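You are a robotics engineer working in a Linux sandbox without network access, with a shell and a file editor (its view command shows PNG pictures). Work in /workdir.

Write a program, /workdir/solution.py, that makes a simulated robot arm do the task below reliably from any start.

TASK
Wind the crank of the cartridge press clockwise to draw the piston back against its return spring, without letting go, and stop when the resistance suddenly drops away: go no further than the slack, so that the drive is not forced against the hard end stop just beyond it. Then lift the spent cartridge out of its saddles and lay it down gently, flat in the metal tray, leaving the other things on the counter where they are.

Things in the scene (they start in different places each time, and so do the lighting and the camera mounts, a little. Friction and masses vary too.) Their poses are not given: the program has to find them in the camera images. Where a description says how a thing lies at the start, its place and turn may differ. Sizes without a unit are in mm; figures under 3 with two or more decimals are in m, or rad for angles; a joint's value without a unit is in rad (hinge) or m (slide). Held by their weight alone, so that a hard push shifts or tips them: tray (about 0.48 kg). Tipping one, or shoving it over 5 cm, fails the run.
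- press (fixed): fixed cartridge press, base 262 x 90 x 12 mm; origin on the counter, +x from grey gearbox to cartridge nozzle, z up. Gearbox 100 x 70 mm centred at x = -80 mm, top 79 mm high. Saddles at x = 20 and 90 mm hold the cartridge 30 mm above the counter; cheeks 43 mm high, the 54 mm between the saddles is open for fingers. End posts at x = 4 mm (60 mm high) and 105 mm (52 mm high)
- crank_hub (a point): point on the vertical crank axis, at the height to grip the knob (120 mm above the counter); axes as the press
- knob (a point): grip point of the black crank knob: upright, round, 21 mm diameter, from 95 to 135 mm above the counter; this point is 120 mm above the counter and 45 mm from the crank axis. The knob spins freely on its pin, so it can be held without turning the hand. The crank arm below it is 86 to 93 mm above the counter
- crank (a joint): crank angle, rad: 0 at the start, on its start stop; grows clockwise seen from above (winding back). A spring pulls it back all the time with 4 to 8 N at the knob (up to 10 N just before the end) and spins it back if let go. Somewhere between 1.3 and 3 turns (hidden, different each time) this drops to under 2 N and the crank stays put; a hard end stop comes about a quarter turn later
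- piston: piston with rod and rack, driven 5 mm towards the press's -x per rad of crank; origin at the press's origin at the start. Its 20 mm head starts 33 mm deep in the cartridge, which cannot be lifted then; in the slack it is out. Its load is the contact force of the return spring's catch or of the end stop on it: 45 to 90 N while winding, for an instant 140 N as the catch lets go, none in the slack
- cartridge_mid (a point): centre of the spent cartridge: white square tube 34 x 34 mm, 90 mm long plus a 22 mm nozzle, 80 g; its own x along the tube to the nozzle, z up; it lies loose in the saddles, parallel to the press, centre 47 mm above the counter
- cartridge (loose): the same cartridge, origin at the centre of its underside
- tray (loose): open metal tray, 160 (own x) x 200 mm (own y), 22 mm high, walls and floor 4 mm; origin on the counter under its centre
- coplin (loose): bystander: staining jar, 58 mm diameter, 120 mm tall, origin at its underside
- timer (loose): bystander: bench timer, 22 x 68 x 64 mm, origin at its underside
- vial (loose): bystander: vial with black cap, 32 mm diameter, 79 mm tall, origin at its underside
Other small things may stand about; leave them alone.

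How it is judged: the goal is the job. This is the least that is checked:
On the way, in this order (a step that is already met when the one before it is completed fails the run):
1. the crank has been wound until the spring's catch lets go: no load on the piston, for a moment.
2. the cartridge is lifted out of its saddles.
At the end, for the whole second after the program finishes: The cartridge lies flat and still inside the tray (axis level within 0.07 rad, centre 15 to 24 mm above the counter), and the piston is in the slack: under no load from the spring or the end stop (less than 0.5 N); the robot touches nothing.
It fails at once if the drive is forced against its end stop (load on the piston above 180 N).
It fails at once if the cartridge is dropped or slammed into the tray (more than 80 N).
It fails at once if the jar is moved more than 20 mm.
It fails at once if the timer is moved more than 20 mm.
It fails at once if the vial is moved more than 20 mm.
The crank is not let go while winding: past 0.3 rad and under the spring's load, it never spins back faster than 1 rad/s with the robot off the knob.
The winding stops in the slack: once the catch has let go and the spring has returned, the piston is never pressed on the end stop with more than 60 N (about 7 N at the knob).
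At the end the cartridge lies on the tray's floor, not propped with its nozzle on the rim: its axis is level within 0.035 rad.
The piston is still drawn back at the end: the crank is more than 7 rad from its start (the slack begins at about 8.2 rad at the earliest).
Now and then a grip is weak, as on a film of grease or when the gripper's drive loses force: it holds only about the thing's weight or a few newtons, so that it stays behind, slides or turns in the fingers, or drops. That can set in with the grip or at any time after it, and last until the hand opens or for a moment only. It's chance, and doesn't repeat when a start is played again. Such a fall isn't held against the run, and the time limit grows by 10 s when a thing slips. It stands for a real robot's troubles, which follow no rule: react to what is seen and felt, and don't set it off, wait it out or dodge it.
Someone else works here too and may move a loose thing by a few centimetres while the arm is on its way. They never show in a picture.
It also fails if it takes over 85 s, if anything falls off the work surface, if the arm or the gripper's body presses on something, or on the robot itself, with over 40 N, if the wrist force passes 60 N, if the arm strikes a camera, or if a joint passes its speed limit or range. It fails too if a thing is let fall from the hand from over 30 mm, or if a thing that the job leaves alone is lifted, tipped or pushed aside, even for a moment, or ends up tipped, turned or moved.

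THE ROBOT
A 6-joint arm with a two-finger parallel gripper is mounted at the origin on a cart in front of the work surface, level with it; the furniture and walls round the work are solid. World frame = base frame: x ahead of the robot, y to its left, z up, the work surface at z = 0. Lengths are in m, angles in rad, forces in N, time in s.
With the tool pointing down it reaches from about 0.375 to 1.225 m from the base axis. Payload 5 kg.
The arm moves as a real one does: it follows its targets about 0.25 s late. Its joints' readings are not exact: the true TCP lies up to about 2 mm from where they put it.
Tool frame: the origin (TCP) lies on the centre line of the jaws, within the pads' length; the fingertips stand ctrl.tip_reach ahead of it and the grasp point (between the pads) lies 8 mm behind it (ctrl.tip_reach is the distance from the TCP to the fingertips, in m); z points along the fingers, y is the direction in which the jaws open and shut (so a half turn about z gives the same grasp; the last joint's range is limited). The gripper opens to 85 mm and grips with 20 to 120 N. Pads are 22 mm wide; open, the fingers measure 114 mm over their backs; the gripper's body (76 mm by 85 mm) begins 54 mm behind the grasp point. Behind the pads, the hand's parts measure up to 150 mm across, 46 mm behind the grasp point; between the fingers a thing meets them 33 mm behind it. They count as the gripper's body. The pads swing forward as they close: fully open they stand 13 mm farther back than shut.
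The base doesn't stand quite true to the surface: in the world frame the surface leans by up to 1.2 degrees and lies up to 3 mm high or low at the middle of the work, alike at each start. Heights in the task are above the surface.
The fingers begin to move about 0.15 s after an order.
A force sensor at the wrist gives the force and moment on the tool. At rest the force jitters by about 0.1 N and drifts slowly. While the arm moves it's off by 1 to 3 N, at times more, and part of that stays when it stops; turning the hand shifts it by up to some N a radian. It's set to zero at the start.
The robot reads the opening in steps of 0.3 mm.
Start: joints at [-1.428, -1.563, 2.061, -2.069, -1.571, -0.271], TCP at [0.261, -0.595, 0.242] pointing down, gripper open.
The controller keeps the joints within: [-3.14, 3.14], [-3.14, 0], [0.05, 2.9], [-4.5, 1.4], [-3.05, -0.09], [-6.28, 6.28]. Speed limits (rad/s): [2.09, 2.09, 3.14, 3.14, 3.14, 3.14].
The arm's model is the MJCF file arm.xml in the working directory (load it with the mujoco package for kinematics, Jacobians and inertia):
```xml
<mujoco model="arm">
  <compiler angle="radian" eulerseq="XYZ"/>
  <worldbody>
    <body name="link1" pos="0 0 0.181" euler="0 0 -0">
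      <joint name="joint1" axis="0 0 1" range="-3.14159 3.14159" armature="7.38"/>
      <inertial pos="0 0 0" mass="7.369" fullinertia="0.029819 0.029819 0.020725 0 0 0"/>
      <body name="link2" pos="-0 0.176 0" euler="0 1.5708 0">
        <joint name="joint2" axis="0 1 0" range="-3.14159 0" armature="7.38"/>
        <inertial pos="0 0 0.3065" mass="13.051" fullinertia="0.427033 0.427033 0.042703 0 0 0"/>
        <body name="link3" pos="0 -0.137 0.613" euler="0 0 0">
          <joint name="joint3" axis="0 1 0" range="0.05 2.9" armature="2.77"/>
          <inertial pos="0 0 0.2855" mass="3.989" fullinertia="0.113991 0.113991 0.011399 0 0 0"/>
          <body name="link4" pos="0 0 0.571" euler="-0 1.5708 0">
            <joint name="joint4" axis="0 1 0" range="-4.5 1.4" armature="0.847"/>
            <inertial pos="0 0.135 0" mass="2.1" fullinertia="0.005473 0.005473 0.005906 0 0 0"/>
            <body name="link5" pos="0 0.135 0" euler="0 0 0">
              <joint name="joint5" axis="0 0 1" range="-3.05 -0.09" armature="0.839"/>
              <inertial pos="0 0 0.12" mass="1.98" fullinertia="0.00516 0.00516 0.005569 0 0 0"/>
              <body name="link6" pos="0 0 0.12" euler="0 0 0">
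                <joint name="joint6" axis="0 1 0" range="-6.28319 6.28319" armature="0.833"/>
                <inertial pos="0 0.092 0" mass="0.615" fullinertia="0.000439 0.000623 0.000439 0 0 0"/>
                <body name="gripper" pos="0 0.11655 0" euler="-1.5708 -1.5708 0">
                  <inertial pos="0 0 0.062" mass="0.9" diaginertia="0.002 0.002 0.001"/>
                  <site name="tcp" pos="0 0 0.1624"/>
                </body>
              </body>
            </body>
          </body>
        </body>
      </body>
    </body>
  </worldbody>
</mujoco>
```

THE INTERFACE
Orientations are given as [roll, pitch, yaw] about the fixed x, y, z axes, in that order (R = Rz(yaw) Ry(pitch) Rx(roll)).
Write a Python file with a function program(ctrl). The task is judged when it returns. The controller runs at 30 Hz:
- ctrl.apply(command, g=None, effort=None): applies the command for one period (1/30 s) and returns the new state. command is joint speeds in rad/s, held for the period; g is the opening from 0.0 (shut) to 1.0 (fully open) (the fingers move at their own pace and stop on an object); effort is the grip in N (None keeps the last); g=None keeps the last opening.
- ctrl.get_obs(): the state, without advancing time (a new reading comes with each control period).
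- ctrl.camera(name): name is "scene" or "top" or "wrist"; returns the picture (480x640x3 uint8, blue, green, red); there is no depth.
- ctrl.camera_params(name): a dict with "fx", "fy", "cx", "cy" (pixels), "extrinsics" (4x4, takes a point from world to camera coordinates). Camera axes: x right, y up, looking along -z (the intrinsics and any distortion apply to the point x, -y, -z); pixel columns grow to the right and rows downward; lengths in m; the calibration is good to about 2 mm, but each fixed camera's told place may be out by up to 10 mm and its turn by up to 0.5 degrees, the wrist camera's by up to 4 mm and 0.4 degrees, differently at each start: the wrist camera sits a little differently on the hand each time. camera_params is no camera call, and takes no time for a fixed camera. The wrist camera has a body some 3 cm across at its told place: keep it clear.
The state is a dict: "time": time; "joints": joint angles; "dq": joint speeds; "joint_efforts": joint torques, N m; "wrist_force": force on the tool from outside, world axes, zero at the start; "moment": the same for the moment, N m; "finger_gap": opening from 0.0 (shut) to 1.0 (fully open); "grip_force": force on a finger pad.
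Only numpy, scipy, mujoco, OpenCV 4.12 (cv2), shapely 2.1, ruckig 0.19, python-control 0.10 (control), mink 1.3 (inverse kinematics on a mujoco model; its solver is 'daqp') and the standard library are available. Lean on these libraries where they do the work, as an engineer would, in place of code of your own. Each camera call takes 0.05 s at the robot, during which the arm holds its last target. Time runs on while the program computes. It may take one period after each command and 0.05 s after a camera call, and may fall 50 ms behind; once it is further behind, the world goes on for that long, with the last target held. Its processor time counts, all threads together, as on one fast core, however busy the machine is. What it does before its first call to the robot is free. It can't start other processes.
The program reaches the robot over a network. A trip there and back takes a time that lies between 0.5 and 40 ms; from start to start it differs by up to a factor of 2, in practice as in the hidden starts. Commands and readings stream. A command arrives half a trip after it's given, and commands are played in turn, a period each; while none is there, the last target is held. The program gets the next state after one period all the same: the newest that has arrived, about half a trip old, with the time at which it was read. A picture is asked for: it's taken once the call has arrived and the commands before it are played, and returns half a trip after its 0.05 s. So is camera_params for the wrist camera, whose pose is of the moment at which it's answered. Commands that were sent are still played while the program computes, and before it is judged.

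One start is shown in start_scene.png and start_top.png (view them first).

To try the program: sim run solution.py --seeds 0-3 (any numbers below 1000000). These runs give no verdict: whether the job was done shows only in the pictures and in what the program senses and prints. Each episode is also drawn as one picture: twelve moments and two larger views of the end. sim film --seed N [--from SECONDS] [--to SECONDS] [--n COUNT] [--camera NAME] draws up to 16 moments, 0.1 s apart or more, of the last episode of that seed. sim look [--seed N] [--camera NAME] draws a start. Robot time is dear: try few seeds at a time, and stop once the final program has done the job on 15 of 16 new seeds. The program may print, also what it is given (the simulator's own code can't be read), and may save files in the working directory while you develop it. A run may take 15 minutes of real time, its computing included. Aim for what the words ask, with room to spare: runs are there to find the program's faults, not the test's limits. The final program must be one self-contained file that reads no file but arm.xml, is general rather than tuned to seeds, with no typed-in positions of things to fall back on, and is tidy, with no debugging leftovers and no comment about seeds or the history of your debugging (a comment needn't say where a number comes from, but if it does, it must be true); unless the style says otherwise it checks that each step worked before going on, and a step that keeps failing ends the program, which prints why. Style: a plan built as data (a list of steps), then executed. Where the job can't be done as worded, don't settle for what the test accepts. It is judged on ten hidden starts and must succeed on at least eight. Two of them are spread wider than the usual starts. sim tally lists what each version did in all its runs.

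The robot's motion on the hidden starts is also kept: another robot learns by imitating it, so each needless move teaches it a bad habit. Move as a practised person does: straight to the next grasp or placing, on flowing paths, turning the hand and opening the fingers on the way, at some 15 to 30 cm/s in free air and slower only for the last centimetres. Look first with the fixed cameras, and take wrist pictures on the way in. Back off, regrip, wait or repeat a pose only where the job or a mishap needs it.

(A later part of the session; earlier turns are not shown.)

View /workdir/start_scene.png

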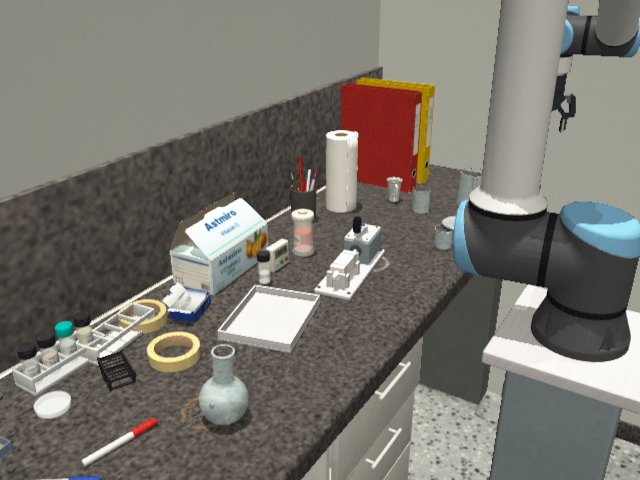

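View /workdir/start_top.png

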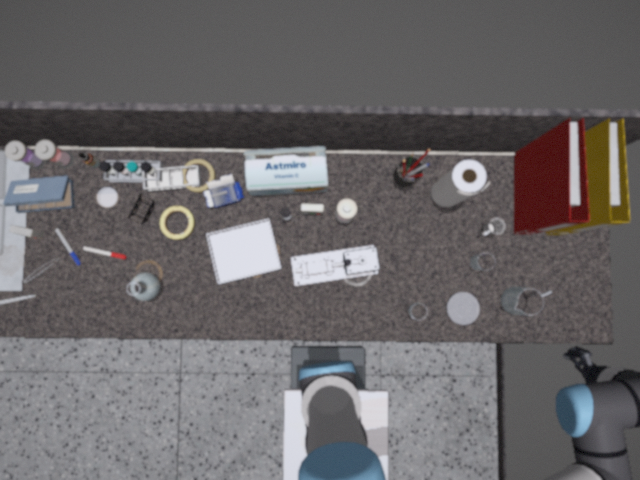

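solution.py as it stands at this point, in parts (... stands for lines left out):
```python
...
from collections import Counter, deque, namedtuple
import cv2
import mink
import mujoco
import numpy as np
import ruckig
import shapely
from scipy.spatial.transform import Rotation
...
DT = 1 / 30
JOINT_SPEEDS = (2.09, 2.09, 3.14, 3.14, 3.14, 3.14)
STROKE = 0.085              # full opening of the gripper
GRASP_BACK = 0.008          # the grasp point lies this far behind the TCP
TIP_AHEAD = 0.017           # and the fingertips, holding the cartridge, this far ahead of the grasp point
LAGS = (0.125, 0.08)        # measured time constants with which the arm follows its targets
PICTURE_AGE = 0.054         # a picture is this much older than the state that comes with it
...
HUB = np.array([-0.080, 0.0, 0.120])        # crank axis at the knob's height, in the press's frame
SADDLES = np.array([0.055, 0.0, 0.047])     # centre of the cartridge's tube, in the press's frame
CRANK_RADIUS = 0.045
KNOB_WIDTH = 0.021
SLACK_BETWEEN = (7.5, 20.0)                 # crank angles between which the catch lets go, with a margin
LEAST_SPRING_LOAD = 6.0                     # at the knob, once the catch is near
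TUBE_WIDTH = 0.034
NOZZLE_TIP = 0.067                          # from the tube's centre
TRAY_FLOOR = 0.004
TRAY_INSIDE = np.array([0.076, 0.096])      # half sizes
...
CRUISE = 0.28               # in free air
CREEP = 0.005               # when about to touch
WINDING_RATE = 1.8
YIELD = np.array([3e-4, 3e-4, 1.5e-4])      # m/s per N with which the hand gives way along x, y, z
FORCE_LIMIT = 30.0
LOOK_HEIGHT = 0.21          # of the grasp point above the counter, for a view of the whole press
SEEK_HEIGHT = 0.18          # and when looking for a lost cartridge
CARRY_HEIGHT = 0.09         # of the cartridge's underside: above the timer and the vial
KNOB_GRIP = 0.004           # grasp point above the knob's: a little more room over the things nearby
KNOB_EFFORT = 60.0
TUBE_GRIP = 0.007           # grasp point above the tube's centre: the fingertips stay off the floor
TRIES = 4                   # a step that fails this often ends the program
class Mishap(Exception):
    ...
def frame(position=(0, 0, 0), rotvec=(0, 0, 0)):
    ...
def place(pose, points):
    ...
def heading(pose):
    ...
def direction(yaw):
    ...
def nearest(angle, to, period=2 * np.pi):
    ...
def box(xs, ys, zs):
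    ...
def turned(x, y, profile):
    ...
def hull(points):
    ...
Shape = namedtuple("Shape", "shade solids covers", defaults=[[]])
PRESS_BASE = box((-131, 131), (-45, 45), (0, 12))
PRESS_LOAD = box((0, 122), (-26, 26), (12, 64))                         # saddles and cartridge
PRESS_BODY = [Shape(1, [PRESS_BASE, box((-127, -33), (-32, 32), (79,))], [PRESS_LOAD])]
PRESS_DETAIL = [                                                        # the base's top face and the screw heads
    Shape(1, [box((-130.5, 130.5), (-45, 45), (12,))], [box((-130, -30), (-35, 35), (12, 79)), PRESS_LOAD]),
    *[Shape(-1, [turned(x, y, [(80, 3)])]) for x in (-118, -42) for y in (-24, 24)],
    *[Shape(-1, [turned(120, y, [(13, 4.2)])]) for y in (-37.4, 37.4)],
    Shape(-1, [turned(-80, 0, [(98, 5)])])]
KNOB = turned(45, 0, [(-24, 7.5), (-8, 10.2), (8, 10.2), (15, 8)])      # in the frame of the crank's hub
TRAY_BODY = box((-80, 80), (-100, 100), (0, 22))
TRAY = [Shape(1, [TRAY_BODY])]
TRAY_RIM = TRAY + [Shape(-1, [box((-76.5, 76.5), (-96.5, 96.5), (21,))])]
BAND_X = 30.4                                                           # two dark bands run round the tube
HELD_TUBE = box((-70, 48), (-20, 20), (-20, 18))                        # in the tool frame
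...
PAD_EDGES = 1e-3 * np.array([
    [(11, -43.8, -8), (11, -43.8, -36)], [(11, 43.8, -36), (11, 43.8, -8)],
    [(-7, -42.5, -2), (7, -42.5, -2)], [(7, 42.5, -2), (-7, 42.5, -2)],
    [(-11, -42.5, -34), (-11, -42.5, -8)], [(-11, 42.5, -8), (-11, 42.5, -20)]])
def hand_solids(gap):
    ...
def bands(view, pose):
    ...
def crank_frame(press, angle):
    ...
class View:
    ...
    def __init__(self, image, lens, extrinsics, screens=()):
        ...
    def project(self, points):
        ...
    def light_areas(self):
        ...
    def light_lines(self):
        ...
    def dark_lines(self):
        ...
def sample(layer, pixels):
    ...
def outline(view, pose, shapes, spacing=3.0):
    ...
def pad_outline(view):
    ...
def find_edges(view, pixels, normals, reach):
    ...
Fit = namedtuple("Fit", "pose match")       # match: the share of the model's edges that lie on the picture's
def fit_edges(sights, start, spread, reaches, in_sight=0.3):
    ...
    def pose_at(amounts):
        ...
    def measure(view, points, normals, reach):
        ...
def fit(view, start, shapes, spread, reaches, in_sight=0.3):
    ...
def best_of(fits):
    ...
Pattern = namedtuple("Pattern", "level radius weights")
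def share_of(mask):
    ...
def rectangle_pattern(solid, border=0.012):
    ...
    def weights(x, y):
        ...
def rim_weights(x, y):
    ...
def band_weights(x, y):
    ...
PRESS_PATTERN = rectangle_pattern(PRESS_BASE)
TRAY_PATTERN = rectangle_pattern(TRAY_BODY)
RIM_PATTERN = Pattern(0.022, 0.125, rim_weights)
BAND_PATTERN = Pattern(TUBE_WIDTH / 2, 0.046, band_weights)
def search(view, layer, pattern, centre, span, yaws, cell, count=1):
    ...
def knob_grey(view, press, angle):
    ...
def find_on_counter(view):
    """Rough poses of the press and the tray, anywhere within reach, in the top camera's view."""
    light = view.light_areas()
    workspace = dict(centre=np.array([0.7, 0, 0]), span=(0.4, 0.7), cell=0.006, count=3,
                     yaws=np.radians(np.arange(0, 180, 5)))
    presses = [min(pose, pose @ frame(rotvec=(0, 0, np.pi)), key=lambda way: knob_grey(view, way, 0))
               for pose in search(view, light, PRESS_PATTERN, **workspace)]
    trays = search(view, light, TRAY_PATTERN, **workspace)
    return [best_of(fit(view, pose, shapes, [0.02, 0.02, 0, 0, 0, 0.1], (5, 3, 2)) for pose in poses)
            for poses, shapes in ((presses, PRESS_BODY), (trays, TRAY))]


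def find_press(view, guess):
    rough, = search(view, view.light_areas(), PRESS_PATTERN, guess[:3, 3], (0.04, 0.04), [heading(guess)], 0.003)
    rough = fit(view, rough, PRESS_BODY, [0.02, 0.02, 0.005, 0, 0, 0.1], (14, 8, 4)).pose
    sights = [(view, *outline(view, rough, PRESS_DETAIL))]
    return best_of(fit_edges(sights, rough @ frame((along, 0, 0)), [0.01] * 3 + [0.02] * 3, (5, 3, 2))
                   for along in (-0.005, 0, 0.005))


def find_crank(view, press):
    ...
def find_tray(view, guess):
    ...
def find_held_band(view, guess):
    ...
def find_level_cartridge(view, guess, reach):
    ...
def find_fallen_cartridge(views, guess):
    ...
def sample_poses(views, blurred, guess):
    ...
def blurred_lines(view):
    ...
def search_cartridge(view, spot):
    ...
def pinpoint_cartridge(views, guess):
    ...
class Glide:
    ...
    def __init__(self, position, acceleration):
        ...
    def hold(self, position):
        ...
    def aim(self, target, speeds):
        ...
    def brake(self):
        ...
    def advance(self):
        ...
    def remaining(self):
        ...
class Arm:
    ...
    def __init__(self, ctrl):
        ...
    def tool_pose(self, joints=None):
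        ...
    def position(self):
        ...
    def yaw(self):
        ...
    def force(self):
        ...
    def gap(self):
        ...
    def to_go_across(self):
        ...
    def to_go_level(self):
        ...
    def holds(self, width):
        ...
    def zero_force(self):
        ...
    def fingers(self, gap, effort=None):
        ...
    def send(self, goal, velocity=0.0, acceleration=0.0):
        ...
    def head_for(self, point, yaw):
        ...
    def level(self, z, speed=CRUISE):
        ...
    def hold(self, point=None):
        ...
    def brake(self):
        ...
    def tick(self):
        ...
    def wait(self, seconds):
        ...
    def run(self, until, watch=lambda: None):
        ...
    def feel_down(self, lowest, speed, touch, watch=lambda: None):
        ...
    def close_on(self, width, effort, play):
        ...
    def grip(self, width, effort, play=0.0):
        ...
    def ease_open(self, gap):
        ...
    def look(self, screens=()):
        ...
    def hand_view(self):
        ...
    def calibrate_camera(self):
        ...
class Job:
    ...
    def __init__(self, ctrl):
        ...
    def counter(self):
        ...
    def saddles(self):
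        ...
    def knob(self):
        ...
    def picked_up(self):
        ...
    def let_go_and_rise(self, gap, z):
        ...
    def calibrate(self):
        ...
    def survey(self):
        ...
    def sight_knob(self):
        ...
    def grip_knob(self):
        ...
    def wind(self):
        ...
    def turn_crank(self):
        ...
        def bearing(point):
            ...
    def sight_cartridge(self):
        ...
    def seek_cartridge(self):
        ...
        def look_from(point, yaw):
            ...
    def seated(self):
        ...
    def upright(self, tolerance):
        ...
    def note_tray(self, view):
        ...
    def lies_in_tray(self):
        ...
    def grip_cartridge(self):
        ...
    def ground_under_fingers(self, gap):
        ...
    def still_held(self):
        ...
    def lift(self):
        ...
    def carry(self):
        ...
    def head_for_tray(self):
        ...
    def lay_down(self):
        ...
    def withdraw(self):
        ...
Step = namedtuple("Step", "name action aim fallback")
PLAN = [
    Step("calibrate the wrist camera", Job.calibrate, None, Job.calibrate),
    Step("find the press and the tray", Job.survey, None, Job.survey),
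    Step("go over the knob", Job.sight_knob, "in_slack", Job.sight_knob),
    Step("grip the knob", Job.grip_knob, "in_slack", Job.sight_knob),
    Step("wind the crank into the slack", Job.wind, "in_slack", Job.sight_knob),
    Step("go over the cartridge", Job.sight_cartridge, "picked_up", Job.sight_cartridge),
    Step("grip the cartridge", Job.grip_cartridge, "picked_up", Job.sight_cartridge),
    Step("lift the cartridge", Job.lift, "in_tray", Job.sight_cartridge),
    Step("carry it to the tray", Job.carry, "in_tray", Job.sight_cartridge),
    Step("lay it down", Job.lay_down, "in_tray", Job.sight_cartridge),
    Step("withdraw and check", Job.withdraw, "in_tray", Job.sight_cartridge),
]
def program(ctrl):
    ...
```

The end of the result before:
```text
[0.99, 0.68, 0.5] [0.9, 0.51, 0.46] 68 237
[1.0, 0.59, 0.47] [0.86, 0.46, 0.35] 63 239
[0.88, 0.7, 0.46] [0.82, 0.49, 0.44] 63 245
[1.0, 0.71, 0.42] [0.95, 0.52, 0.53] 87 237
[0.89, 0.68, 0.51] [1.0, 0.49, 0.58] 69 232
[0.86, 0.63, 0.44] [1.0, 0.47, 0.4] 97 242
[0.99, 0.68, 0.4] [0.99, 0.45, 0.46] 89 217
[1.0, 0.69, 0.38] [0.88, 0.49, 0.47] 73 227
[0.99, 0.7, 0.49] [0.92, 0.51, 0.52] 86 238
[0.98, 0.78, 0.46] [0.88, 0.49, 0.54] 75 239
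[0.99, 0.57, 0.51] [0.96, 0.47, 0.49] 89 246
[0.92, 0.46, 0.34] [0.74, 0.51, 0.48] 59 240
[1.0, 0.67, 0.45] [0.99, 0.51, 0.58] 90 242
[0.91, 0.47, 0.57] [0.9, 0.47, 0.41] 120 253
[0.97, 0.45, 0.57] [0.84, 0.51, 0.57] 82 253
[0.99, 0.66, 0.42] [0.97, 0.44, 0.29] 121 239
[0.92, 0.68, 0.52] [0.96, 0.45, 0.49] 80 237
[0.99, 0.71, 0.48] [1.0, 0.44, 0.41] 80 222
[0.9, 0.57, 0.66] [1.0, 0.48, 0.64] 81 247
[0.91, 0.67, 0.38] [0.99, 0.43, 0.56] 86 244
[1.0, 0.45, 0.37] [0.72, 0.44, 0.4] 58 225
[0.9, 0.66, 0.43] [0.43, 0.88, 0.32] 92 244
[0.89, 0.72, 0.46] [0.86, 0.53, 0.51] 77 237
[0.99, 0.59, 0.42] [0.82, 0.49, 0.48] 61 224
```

```bash
cd /workdir; python - <<'E'
s=open('solution.py').read()
i=s.index("    return [best_of(fit(view, pose, shapes, [0.02, 0.02, 0, 0, 0, 0.1]");j=s.index("def find_press")
s=s[:i]+'''
    def choose(poses, shapes):
        """The best fit, with a head start for those that the search ranked higher."""
        fits = [fit(view, pose, shapes, [0.02, 0.02, 0, 0, 0, 0.1], (5, 3, 2)) for pose in poses]
        return fits[np.argmax([found.match - 0.08 * rank for rank, found in enumerate(fits)])]

    return choose(presses, PRESS_BODY), choose(trays, TRAY)


'''+s[j:]
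open('dev/solution_verbose.py','w').write(s)
s=''.join(l for l in s.splitlines(True) if '# DEV' not in l)
open('solution.py','w').write(s)
E
python -m pyflakes solution.py 2>&1 | head; awk 'length>120{print FILENAME": "FNR}' solution.py; sed -n '1,62p;385,900p' solution.py
```

```text
"""Wind the cartridge press back into its slack, then lay the spent cartridge in the tray.

The top camera finds the press and the tray roughly; wrist pictures taken on the way in fix them
to about a millimetre. The crank is wound along a circle that yields to the wrist force, until the
force against the turn drops. The job is the list PLAN at the end of this file.
"""
from collections import Counter, deque, namedtuple

import cv2
import mink
import mujoco
import numpy as np
import ruckig
import shapely
from scipy.spatial.transform import Rotation

cv2.setNumThreads(1)

# The robot. Units are m, rad, s and N, except that solids are given in mm.
DT = 1 / 30
JOINT_SPEEDS = (2.09, 2.09, 3.14, 3.14, 3.14, 3.14)
STROKE = 0.085              # full opening of the gripper
GRASP_BACK = 0.008          # the grasp point lies this far behind the TCP
TIP_AHEAD = 0.017           # and the fingertips, holding the cartridge, this far ahead of the grasp point
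LAGS = (0.125, 0.08)        # measured time constants with which the arm follows its targets
PICTURE_AGE = 0.054         # a picture is this much older than the state that comes with it

# The things.
HUB = np.array([-0.080, 0.0, 0.120])        # crank axis at the knob's height, in the press's frame
SADDLES = np.array([0.055, 0.0, 0.047])     # centre of the cartridge's tube, in the press's frame
CRANK_RADIUS = 0.045
KNOB_WIDTH = 0.021
SLACK_BETWEEN = (7.5, 20.0)                 # crank angles between which the catch lets go, with a margin
LEAST_SPRING_LOAD = 6.0                     # at the knob, once the catch is near
TUBE_WIDTH = 0.034
NOZZLE_TIP = 0.067                          # from the tube's centre
TRAY_FLOOR = 0.004
TRAY_INSIDE = np.array([0.076, 0.096])      # half sizes

# How to move.
CRUISE = 0.28               # in free air
CREEP = 0.005               # when about to touch
WINDING_RATE = 1.8
YIELD = np.array([3e-4, 3e-4, 1.5e-4])      # m/s per N with which the hand gives way along x, y, z
FORCE_LIMIT = 30.0
LOOK_HEIGHT = 0.21          # of the grasp point above the counter, for a view of the whole press
SEEK_HEIGHT = 0.18          # and when looking for a lost cartridge
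CARRY_HEIGHT = 0.09         # of the cartridge's underside: above the timer and the vial
KNOB_GRIP = 0.004           # grasp point above the knob's: a little more room over the things nearby
KNOB_EFFORT = 60.0
TUBE_GRIP = 0.007           # grasp point above the tube's centre: the fingertips stay off the floor
TRIES = 4                   # a step that fails this often ends the program


class Mishap(Exception):
    """A step did not do what it should."""


# ---------------------------------------------------------------- geometry

def frame(position=(0, 0, 0), rotvec=(0, 0, 0)):
    pose = np.eye(4)
    good = 0.85 * best_of(fits).match
    return max((found for found in fits if found.match >= good), key=lambda found: found.pose[2, 3])


def find_held_band(view, guess):
    """The cartridge in the tool frame, by the band that shows beside the fingers."""
    return fit(view, guess, bands(view, guess)[:1], [0.01, 0.003, 0.01, 0, 0, 0.03], (24, 10, 4, 3), in_sight=1.0)


def find_level_cartridge(view, guess, reach):
    """The cartridge, by its bands, lying level close to a guess."""
    return fit(view, guess, bands(view, guess), [0.01, 0.003, 0.01, 0, 0, 0.1], (reach, 4, 3), in_sight=1.0)


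def find_fallen_cartridge(views, guess):
    """The cartridge close to a guess, however it lies. Its slope shows truly only in two views or more."""
    found = Fit(guess, 0.0)
    for reaches in ((9, 6, 4), (5, 3, 3)):
        sights = [(view, *outline(view, found.pose, bands(view, found.pose))) for view in views]
        found = fit_edges(sights, found.pose, [0.01, 0.005, 0.015, 0.3, 0.2, 0.1], reaches, in_sight=0.9)
    return found


def sample_poses(views, blurred, guess):
    """Cross-entropy search round a guess for the pose that puts both bands on dark lines.

    blurred: for each view, its dark lines from most to least blurred.
    """
    faces = [frame(rotvec=(k * np.pi / 2, 0, 0)) for k in range(4)]
    along_band = box((-BAND_X, BAND_X), (-15, -7, 0, 7, 15), (17.5,))
    points = np.array([place(face, along_band) for face in faces])
    normals = np.array([face[:3, 2] for face in faces])
    random = np.random.default_rng(0)
    mean = np.array([*guess[:3, 3], 0, 0, heading(guess)])
    spread = np.diag([0.012, 0.012, 0.015, 0.45, 0.25, 0.2]) ** 2
    for layers in zip(*blurred):
        tries = random.multivariate_normal(mean, spread, 600)
        turns = Rotation.from_euler("xyz", tries[:, 3:]).as_matrix()
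        where = (points.reshape(-1, 3) @ turns.transpose(0, 2, 1)) + tries[:, None, :3]
        score = 0
        for view, layer in zip(views, layers):
            to_camera = np.linalg.inv(view.extrinsics)[:3, 3] - tries[:, :3]
            facing = np.maximum(np.einsum("nij,fj,ni->nf", turns, normals, to_camera), 0)
            dark = sample(layer, view.project(where)).reshape(-1, 4, 2, 5).mean(3)
            score += ((dark * facing[..., None]).sum(1) / (facing.sum(1, keepdims=True) + 1e-6) ** 0.7).min(1)
        elite = tries[np.argsort(score)[-50:]]
        mean, spread = elite.mean(0), 1.3 * np.cov(elite.T)
    return frame(mean[:3], Rotation.from_euler("xyz", mean[3:]).as_rotvec())


def blurred_lines(view):
    lines = view.dark_lines().astype(np.float32)
    return [cv2.GaussianBlur(lines, (0, 0), sigma) for sigma in (8, 6, 5, 4, 3, 2, 2, 1.5)]


def search_cartridge(view, spot):
    """The cartridge, on the counter or on top of something, within 20 cm of a spot on the counter."""
    blurred, yaws = blurred_lines(view), np.radians(np.arange(0, 180, 8))
    rough = [pose for up in (0.019, 0.05)
             for pose in search(view, blurred[-2], BAND_PATTERN, spot + (0, 0, up), (0.2, 0.2), yaws, 0.002, 4)]
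    best = best_of(find_fallen_cartridge([view], pose) for pose in rough)
    # It may lie aslant, and one band may have been paired with some other line instead of its fellow.
    for pose in (pose @ frame((2e-3 * BAND_X * along, 0, 0)) for along in (0, -1, 1) for pose in rough):
        if best.match > 0.88:
            break
        best = best_of([best, find_fallen_cartridge([view], sample_poses([view], [blurred], pose))])
    return best


def pinpoint_cartridge(views, guess):
    sampled = sample_poses(views, [blurred_lines(view) for view in views], guess)
    return best_of(find_fallen_cartridge(views, pose) for pose in (guess, sampled))


# ---------------------------------------------------------------- the arm

class Glide:
    """Jerk-limited motion of some coordinates to a target that may change on the way."""

    def __init__(self, position, acceleration):
        self.planner = ruckig.Ruckig(len(position), DT)
        self.input = ruckig.InputParameter(len(position))
        self.output = ruckig.OutputParameter(len(position))
        self.input.synchronization = ruckig.Synchronization.Phase
        self.input.max_velocity = [CRUISE] * len(position)
        self.input.max_acceleration = acceleration
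        self.input.max_jerk = [6 * a for a in acceleration]
        self.hold(position)

    def hold(self, position):
        self.input.current_position = self.input.target_position = list(position)
        self.input.current_velocity = self.input.current_acceleration = [0.0] * len(position)

    def aim(self, target, speeds):
        self.input.target_position, self.input.max_velocity = list(target), list(speeds)

    def brake(self):
        """Aim at where the motion can come to rest."""
        velocity = np.array(self.input.current_velocity)
        stop_time = (abs(velocity) / self.input.max_acceleration).max() + 0.2
        self.input.target_position = list(self.input.current_position + velocity * stop_time / 2)

    def advance(self):
        self.planner.update(self.input, self.output)
        self.output.pass_to_input(self.input)
        return np.array([self.output.new_position, self.output.new_velocity, self.output.new_acceleration])

    def remaining(self):
        return np.subtract(self.input.target_position, self.input.current_position)


class Arm:
    """Drives the goal (x, y, z of the grasp point, and yaw), with the tool pointing down.

    Motion across the counter and in height are aimed separately, so that they overlap into curves.
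    """

    def __init__(self, ctrl):
        self.ctrl = ctrl
        model = mujoco.MjModel.from_xml_path("arm.xml")
        self.sensed, self.target = mink.Configuration(model), mink.Configuration(model)
        self.task = mink.FrameTask("tcp", "site", position_cost=1.0, orientation_cost=0.3)
        speeds = {f"joint{k + 1}": 0.8 * limit for k, limit in enumerate(JOINT_SPEEDS)}
        self.limits = [mink.ConfigurationLimit(model), mink.VelocityLimit(model, speeds)]
        self.obs = ctrl.get_obs()
        self.target.update(np.array(self.obs["joints"]))
        self.opening, self.effort = 1.0, None
        self.force_zero = np.zeros(3)
        self.recent_force = deque([np.zeros(3)], maxlen=6)
        self.goal = np.append(self.position, heading(self.tool_pose()))
        self.across = Glide(self.goal[[0, 1, 3]], [0.8, 0.8, 3.0])
        self.height = Glide(self.goal[[2]], [0.9])
        self.lens, self.picture = ctrl.camera_params("wrist"), None
        self.tool_to_camera = np.array(self.lens["extrinsics"]) @ self.tool_pose()

    def tool_pose(self, joints=None):
        self.sensed.update(np.array(self.obs["joints"] if joints is None else joints))
        return self.sensed.get_transform_frame_to_world("tcp", "site").as_matrix()

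    @property
    def position(self):
        return place(self.tool_pose(), (0, 0, -GRASP_BACK))

    @property
    def yaw(self):
        return self.goal[3]

    @property
    def force(self):
        return self.obs["wrist_force"] - self.force_zero

    @property
    def gap(self):
        return self.obs["finger_gap"] * STROKE

    @property
    def to_go_across(self):
        """Distance left across the counter; a turn counts as the way of a point 7 cm from the axis."""
        return np.linalg.norm(self.across.remaining() * (1, 1, 0.07))

    @property
    def to_go_level(self):
        return abs(self.height.remaining()[0])

    def holds(self, width):
        """Whether the opening fits a thing of this width, held by its faces or its corners."""
        return width - 0.005 < self.gap < 1.5 * width

    def zero_force(self):
        self.force_zero = np.mean(self.recent_force, 0)

    def fingers(self, gap, effort=None):
        self.opening, self.effort = gap / STROKE, effort

    def send(self, goal, velocity=0.0, acceleration=0.0):
        """One control period. The target leads the goal by what the arm lags."""
        self.goal = goal
        *point, yaw = goal + sum(LAGS) * velocity + np.prod(LAGS) * acceleration
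        self.task.set_target(mink.SE3.from_rotation_and_translation(
            mink.SO3.from_rpy_radians(np.pi, 0, yaw), np.array(point) - (0, 0, GRASP_BACK)))
        speeds = mink.solve_ik(self.target, [self.task], DT, "daqp", damping=1e-8, limits=self.limits)
        self.target.integrate_inplace(speeds, DT)
        self.obs = self.ctrl.apply(speeds, self.opening, self.effort)
        self.recent_force.append(np.array(self.obs["wrist_force"]))

    def head_for(self, point, yaw):
        way = abs(point[:2] - self.goal[:2]) + 1e-6
        per_axis = CRUISE * way.max() / np.linalg.norm(way)
        self.across.aim([*point[:2], yaw], [per_axis, per_axis, 1.2])

    def level(self, z, speed=CRUISE):
        self.height.aim([z], [speed])

    def hold(self, point=None):
        """Rest at the last goal, or at a point."""
        x, y, z = self.goal[:3] if point is None else point
        self.across.hold([x, y, self.yaw])
        self.height.hold([z])

    def brake(self):
        self.across.brake()
        self.height.brake()

    def tick(self):
        self.send(*np.hstack([self.across.advance(), self.height.advance()])[:, [0, 1, 3, 2]])

    def wait(self, seconds):
        for _ in range(round(seconds / DT)):
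            self.tick()

    def run(self, until, watch=lambda: None):
        """Go on until a condition is met. A growing force stops the arm."""
        limit = max(FORCE_LIMIT, np.linalg.norm(self.force) + 10)
        for _ in range(round(18 / DT)):
            if until():
                return
            self.tick()
            if np.linalg.norm(self.force) > limit:
                self.hold(self.position + 0.001 * self.force / np.linalg.norm(self.force))
                raise Mishap("the hand ran into something")
            watch()
        raise Mishap("the motion did not finish")

    def feel_down(self, lowest, speed, touch, watch=lambda: None):
        """Creep down until something pushes back, and stay there; tells whether something did."""
        self.level(lowest, speed)
        self.run(lambda: self.force[2] > touch or self.to_go_level < 1e-4, watch)
        self.hold(self.position)
        return self.force[2] > touch

    def close_on(self, width, effort, play):
        """Close on a thing of known width, softly from where it may be met, giving way to centre the jaws."""
        gap, gripping = self.gap, 0
        for _ in range(round(8 / DT)):
            rate = 0.09 if gap > width + 0.006 + 2 * play else 0.02 if play else 0.03
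            if not play or np.linalg.norm(self.force) < 5:
                gap -= rate * DT
            self.fingers(gap if gap > width - 0.003 else 0.0, effort)
            give = np.append(np.clip((2 if play else 1) * YIELD * self.force, -0.01, 0.01), 0)
            self.send(self.goal + give * DT, give)
            gripping += self.obs["grip_force"] > 0.7 * effort and self.opening == 0
            if gripping == 3 or gap < width - 0.03:
                break
        self.hold()
        return gripping == 3

    def grip(self, width, effort, play=0.0):
        """Take a firm grip. If the thing is there but the grip is weak, open a little and close again."""
        for _ in range(TRIES):
            firm = self.close_on(width, effort, play)
            if not self.holds(width):
                raise Mishap("the fingers did not close on it")
            if firm:
                return
            self.ease_open(width + 0.012)
        raise Mishap("the grip stays weak")

    def ease_open(self, gap):
        """Open slowly, so that a thing that leans on a pad stays on it."""
        for opening in np.arange(self.gap, gap, 0.025 * DT):
            self.fingers(opening)
            self.tick()
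        self.wait(0.2)

    def look(self, screens=()):
        """A wrist picture, taken without stopping. The screens are solids in the tool frame."""
        before = self.obs
        self.picture = self.ctrl.camera("wrist")
        self.obs = after = self.ctrl.get_obs()
        change = (after["dq"] - before["dq"]) / max(after["time"] - before["time"], PICTURE_AGE)
        tool = self.tool_pose(after["joints"] - PICTURE_AGE * after["dq"] + PICTURE_AGE ** 2 / 2 * change)
        return View(self.picture, self.lens, self.tool_to_camera @ np.linalg.inv(tool),
                    [place(tool, solid) for solid in hand_solids(self.gap) + list(screens)])

    def hand_view(self):
        """The last wrist picture, as a view of the tool frame."""
        return View(self.picture, self.lens, self.tool_to_camera)

    def calibrate_camera(self):
        """Find from the open hand's pads where the wrist camera really sits."""
        self.look()
        view = self.hand_view()
        sights = [(view, *pad_outline(view))]
        pads = best_of(fit_edges(sights, frame((0, 0, z)), [0.01] * 3 + [0] * 3, (22, 12, 6, 3, 3))
                       for z in (0, -0.004))
        if pads.match > 0.6:
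            self.tool_to_camera = self.tool_to_camera @ pads.pose
        else:
            print("The pads are not seen clearly; the wrist camera is taken to sit where it is said to.")


# ---------------------------------------------------------------- the steps

class Job:
    """What is known of the scene, and one method for each step of the plan."""

    def __init__(self, ctrl):
        self.ctrl = ctrl
        self.arm = Arm(ctrl)
        self.press = self.tray = self.cartridge = None
        self.crank = 0.0            # angle of the knob within a turn
        self.wound = 0.0            # how far the last winding got
        self.axis = None            # the centre of the hand's circle
        self.in_slack = False
        self.last_held_at = None    # where the hand was when it last had the cartridge
        self.in_hand = None         # pose of the cartridge in the tool frame, as gripped
        self.hang = 0.0             # how far its underside is below the grasp point
        self.play = 0.0             # by how much that may be out
        self.in_tray = False

    @property
    def counter(self):
        return self.press[2, 3]

    @property
    def saddles(self):
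        return self.press @ frame(SADDLES)

    @property
    def knob(self):
        return place(crank_frame(self.press, self.crank), (CRANK_RADIUS, 0, KNOB_GRIP))

    @property
    def picked_up(self):
        return self.in_tray or (self.arm.opening == 0 and self.arm.holds(TUBE_WIDTH))

    def let_go_and_rise(self, gap, z):
        """Open the hand and start upwards, as soon as the fingers are off what they held."""
        arm = self.arm
        free = min(arm.gap + 0.003, gap - 0.002)
        arm.fingers(gap)
        arm.run(lambda: arm.gap > free)
        arm.level(z)

    def calibrate(self):
        self.arm.calibrate_camera()

    def survey(self):
        lens = self.ctrl.camera_params("top")
        press, tray = find_on_counter(View(self.ctrl.camera("top"), lens, np.array(lens["extrinsics"])))
        if press.match < 0.6 or tray.match < 0.5:
            raise Mishap("the top camera does not show the press and the tray")
        self.press, self.tray = press.pose, tray.pose

    def sight_knob(self):
        """Go over the knob, with the camera on the gearbox's side, and fix the press from there."""
        arm = self.arm
        if arm.goal[2] < self.counter + LOOK_HEIGHT:
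            self.let_go_and_rise(0.055, self.counter + LOOK_HEIGHT)
            arm.run(lambda: arm.goal[2] > self.knob[2] + 0.035)
        arm.head_for(place(self.press, HUB + (CRANK_RADIUS, 0, 0)), nearest(heading(self.press) + np.pi, arm.yaw))
        arm.run(lambda: arm.to_go_across < 0.10 and arm.to_go_level < 0.002)
        arm.level(self.knob[2] + 0.04, 0.1)
        arm.run(lambda: arm.to_go_across < 0.004)
        view = arm.look()
        arm.tick()
        press = find_press(view, self.press)
        arm.tick()
        crank, knob_match = find_crank(view, press.pose)
        if press.match < 0.7 or knob_match < 0.4:
            raise Mishap("the wrist camera does not show the press and its knob")
        if abs(crank) > 0.15 and self.wound:
            if abs(crank - self.crank) > 0.05 or self.wound < SLACK_BETWEEN[0]:
                self.crank = crank
                raise Mishap("the crank is not seen to be at rest")
            self.in_slack = True
        self.tray[:3, 3] += press.pose[:3, 3] - self.press[:3, 3]      # the top camera's error is the same for both
        self.press, self.crank = press.pose, crank

    def grip_knob(self):
        arm = self.arm
        arm.head_for(self.knob, nearest(heading(self.press) + np.pi, arm.yaw))
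        arm.run(lambda: arm.to_go_across < 0.025)
        arm.level(self.knob[2], 0.18)
        arm.fingers(KNOB_WIDTH + 0.024)
        arm.run(lambda: arm.to_go_across < 0.002)
        arm.fingers(KNOB_WIDTH + 0.012)
        arm.run(lambda: arm.to_go_level < 0.0005)
        arm.zero_force()
        arm.grip(KNOB_WIDTH, KNOB_EFFORT)

    def wind(self):
        """Wind until the load drops, renewing the grip if it weakens on the way."""
        arm = self.arm
        self.axis = arm.goal[:3] - CRANK_RADIUS * direction(heading(self.press) - self.crank)
        self.wound = self.crank
        for _ in range(TRIES):
            if self.turn_crank():
                break
            arm.ease_open(KNOB_WIDTH + 0.012)
            arm.grip(KNOB_WIDTH, KNOB_EFFORT)
        else:
            raise Mishap("the grip on the knob keeps weakening")
        self.in_slack = True
        # The hand has felt where the crank's axis is, truly so in the direction in which the jaws shut.
        sideways = self.press[:3, 1]
        self.press[:3, 3] += np.clip((self.axis - place(self.press, HUB)) @ sideways, -0.003, 0.003) * sideways

    def turn_crank(self):
        """Circle clockwise round an axis that gives way to the force. True once at rest in the slack.

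        If the grip sags, the hand stops instead at the nearest half turn, where a pad bears the spring squarely.
        """
        arm, zero = self.arm, heading(self.press)

        def bearing(point):
            return np.arctan2(point[1] - self.axis[1], point[0] - self.axis[0])

        turn = Glide([nearest(zero - bearing(arm.goal), self.wound)], [8.0])
        turn.aim([SLACK_BETWEEN[1]], [WINDING_RATE])
        loads = deque(maxlen=30)
        spring_load, dropped, weak, resting = 0.0, False, False, 0
        while resting < 5:
            angle, rate, change = turn.advance()[:, 0]
            out, ahead = direction(zero - angle), direction(zero - angle - np.pi / 2)
            radial, force = direction(bearing(arm.position)), arm.force
            give = np.clip(YIELD * (force @ radial * radial + force * (0, 0, 1)), -0.01, 0.01)
            self.axis = self.axis + give * DT
            arm.send(np.append(self.axis + CRANK_RADIUS * out, arm.yaw),
                     np.append(give + CRANK_RADIUS * rate * ahead, 0),
                     np.append(CRANK_RADIUS * (change * ahead - rate ** 2 * out), 0))
            self.wound = angle
            if not arm.holds(KNOB_WIDTH) or np.linalg.norm(force) > FORCE_LIMIT:
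                arm.hold(arm.position)
                raise Mishap("the crank is stuck" if arm.holds(KNOB_WIDTH) else "the knob slipped out of the fingers")
            loads.append(np.cross(radial, force)[2])
            load = np.mean(list(loads)[-3:])
            if not dropped:
                spring_load = max(np.median(loads), LEAST_SPRING_LOAD)
                if angle > SLACK_BETWEEN[0] and load < 0.5 * spring_load:
                    dropped = True
                    turn.brake()
                elif not weak and arm.obs["grip_force"] < 0.5 * KNOB_EFFORT:
                    weak = True
                    turn.aim([nearest(0, angle + 0.15 * rate, np.pi)], [WINDING_RATE])
            resting = resting + 1 if abs(turn.remaining()[0]) < 0.01 else 0
            if resting == 5 and dropped and load > 0.6 * spring_load:      # the spring still pulls: it was a slip
                dropped, weak, resting = False, False, 0
                turn.aim([SLACK_BETWEEN[1]], [WINDING_RATE])
        arm.hold()
        if not dropped and not weak:
            raise Mishap("the resistance never dropped")
        return dropped

    def sight_cartridge(self):
        if self.last_held_at is not None:
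            return self.seek_cartridge()
        arm = self.arm
        self.last_held_at = self.saddles[:3, 3]
        above = max(self.knob[2] + 0.038, arm.goal[2])
        self.let_go_and_rise(0.06, above)
        arm.run(lambda: arm.to_go_level < 0.032)
        arm.head_for(self.saddles[:3, 3], nearest(heading(self.press) + np.pi, arm.yaw))
        arm.run(lambda: arm.to_go_across < 0.05)
        arm.level(self.saddles[2, 3] + TUBE_GRIP + 0.03, 0.15)
        arm.run(lambda: arm.to_go_across < 0.004)
        found = find_level_cartridge(arm.look(), self.saddles, 8)
        if found.match < 0.6:
            raise Mishap("the cartridge is not seen in its saddles")
        self.cartridge = found.pose

    def seek_cartridge(self):
        """After a mishap: look where the cartridge was last held, then further along its way."""
        arm = self.arm
        self.let_go_and_rise(max(arm.gap, 0.055), self.counter + SEEK_HEIGHT)
        arm.run(lambda: arm.goal[2] > self.counter + 0.14)
        arm.fingers(STROKE)

        def look_from(point, yaw):
            arm.head_for(point, yaw)
            arm.run(lambda: arm.to_go_across + arm.to_go_level < 0.001)
            return arm.look()

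        tray, saddles = self.tray[:3, 3], self.saddles[:3, 3]
        spots = self.last_held_at, saddles, (tray + saddles) / 2, tray
        for spot in sorted(spots, key=lambda spot: np.linalg.norm(spot - self.last_held_at)):
            found = search_cartridge(look_from(spot - 0.015 * direction(arm.yaw), arm.yaw),
                                     np.append(spot[:2], self.counter))
            if found.match > 0.75:
                break
        else:
            raise Mishap("the cartridge is nowhere to be seen")
        self.cartridge = found.pose
        self.last_held_at = spot = found.pose[:3, 3]
        if self.seated():
            return
        yaw = nearest(heading(found.pose), arm.yaw, np.pi)
        views = [look_from(spot - back * direction(yaw), yaw) for back in (0.05, 0)]
        found = pinpoint_cartridge(views, found.pose)
        if found.match < 0.6:
            raise Mishap("the cartridge is not seen from above")
        self.cartridge = found.pose
        if np.linalg.norm((spot - tray)[:2]) < 0.2:
            self.note_tray(views[0])
            self.in_tray = self.lies_in_tray()

    def seated(self):
        """Whether the cartridge lies square in its saddles."""
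        offset = place(np.linalg.inv(self.saddles), self.cartridge[:3, 3])
        askew = nearest(heading(self.cartridge) - heading(self.press), 0, np.pi)
        return bool((abs(offset) < (0.006, 0.004, 0.006)).all() and abs(askew) < 0.06 and self.upright(0.15))

    def upright(self, tolerance):
        """Whether one of the cartridge's long faces is level."""
        return abs(self.cartridge[2, 1:3]).max() > np.cos(tolerance)

    def note_tray(self, view):
        tray = find_tray(view, self.tray)
        if tray.match > 0.45:
            self.tray = tray.pose
        return tray.match > 0.45

    def lies_in_tray(self):
        """On the floor, and clear of the rim whichever end the nozzle is."""
        ends = place(np.linalg.inv(self.tray) @ self.cartridge, [(-NOZZLE_TIP, 0, 0), (NOZZLE_TIP, 0, 0)])
        height = ends[:, 2].mean() - TRAY_FLOOR - TUBE_WIDTH / 2
```

```bash
cd /workdir; sed -i "s/SLACK_BETWEEN = (7.5, 20.0)/SLACK_BETWEEN = (7.5, 21.0)/; s/# the top camera's error is the same for both/# the top camera errs much alike for both/; s/^        self.tray\[:3, 3\] += press.pose\[:3, 3\] - self.press\[:3, 3\]      #/        self.tray[:3, 3] += press.pose[:3, 3] - self.press[:3, 3]       #/" solution.py; sed -i 's/then further along its way/then elsewhere along its way/' solution.py; sim run solution.py --seeds 1000-1007
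```

```text
seed 1000: ran (21.15 s, 0.11 s of it while the program computed)
  peaks (forces smoothed over 0.04 s; joint_speed as a share of its limit): {'wrist_N': 14.88, 'joint_speed': 0.37}; upsets: ['tray was moved 30 mm at 15.3 s']
  printed:
    Done: the crank is in the slack after 13.4 rad, and the cartridge lies flat in the tray.
seed 1001: ran (6.32 s, 0.05 s of it while the program computed)
  peaks (forces smoothed over 0.04 s; joint_speed as a share of its limit): {'wrist_N': 1.33, 'joint_speed': 0.31}
  printed:
    2.9 s, 'go over the knob' failed: the wrist camera does not show the press and its knob
    3.5 s, 'go over the knob' failed: the wrist camera does not show the press and its knob
    3.6 s, 'go over the knob' failed: the wrist camera does not show the press and its knob
    4.4 s, 'go over the knob' failed: the wrist camera does not show the press and its knob
    Giving up: 'go over the knob' failed 4 times.
seed 1002: ran (21.2 s, 0.05 s of it while the program computed)
  peaks (forces smoothed over 0.04 s; joint_speed as a share of its limit): {'wrist_N': 16.23, 'joint_speed': 0.28}
  printed:
    Done: the crank is in the slack after 15.2 rad, and the cartridge lies flat in the tray.
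seed 1003: ran (20.01 s, 0.05 s of it while the program computed)
  peaks (forces smoothed over 0.04 s; joint_speed as a share of its limit): {'wrist_N': 14.58, 'joint_speed': 0.37}; upsets: ['tray was moved 34 mm at 14.2 s']
  printed:
    Done: the crank is in the slack after 11.2 rad, and the cartridge lies flat in the tray.
seed 1004: ran (20.02 s, 0.05 s of it while the program computed)
  peaks (forces smoothed over 0.04 s; joint_speed as a share of its limit): {'wrist_N': 14.87, 'joint_speed': 0.28}; upsets: ['tray was moved 32 mm at 14.7 s']
  printed:
    Done: the crank is in the slack after 12.5 rad, and the cartridge lies flat in the tray.
seed 1005: ran (18.47 s)
  peaks (forces smoothed over 0.04 s; joint_speed as a share of its limit): {'wrist_N': 15.46, 'joint_speed': 0.29}
  printed:
    Done: the crank is in the slack after 10.4 rad, and the cartridge lies flat in the tray.
seed 1006: ran (19.17 s, 0.1 s of it while the program computed)
  peaks (forces smoothed over 0.04 s; joint_speed as a share of its limit): {'wrist_N': 17.65, 'joint_speed': 0.3}; upsets: ['tray was moved 27 mm at 13.8 s']
  printed:
    Done: the crank is in the slack after 10.7 rad, and the cartridge lies flat in the tray.
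seed 1007: ran (20.16 s, 0.05 s of it while the program computed)
  peaks (forces smoothed over 0.04 s; joint_speed as a share of its limit): {'wrist_N': 14.83, 'joint_speed': 0.26}; upsets: ['tray was moved 19 mm at 13.5 s']
  printed:
    Done: the crank is in the slack after 12.8 rad, and the cartridge lies flat in the tray.
seed 1000 drawn, picture: /workdir/pics/film_61_1000.png
seed 1001 drawn, picture: /workdir/pics/film_61_1001.png
seed 1002 drawn, picture: /workdir/pics/film_61_1002.png
seed 1003 drawn, picture: /workdir/pics/film_61_1003.png
seed 1004 drawn, picture: /workdir/pics/film_61_1004.png
seed 1005 drawn, picture: /workdir/pics/film_61_1005.png
seed 1006 drawn, picture: /workdir/pics/film_61_1006.png
seed 1007 drawn, picture: /workdir/pics/film_61_1007.png
8 run
```

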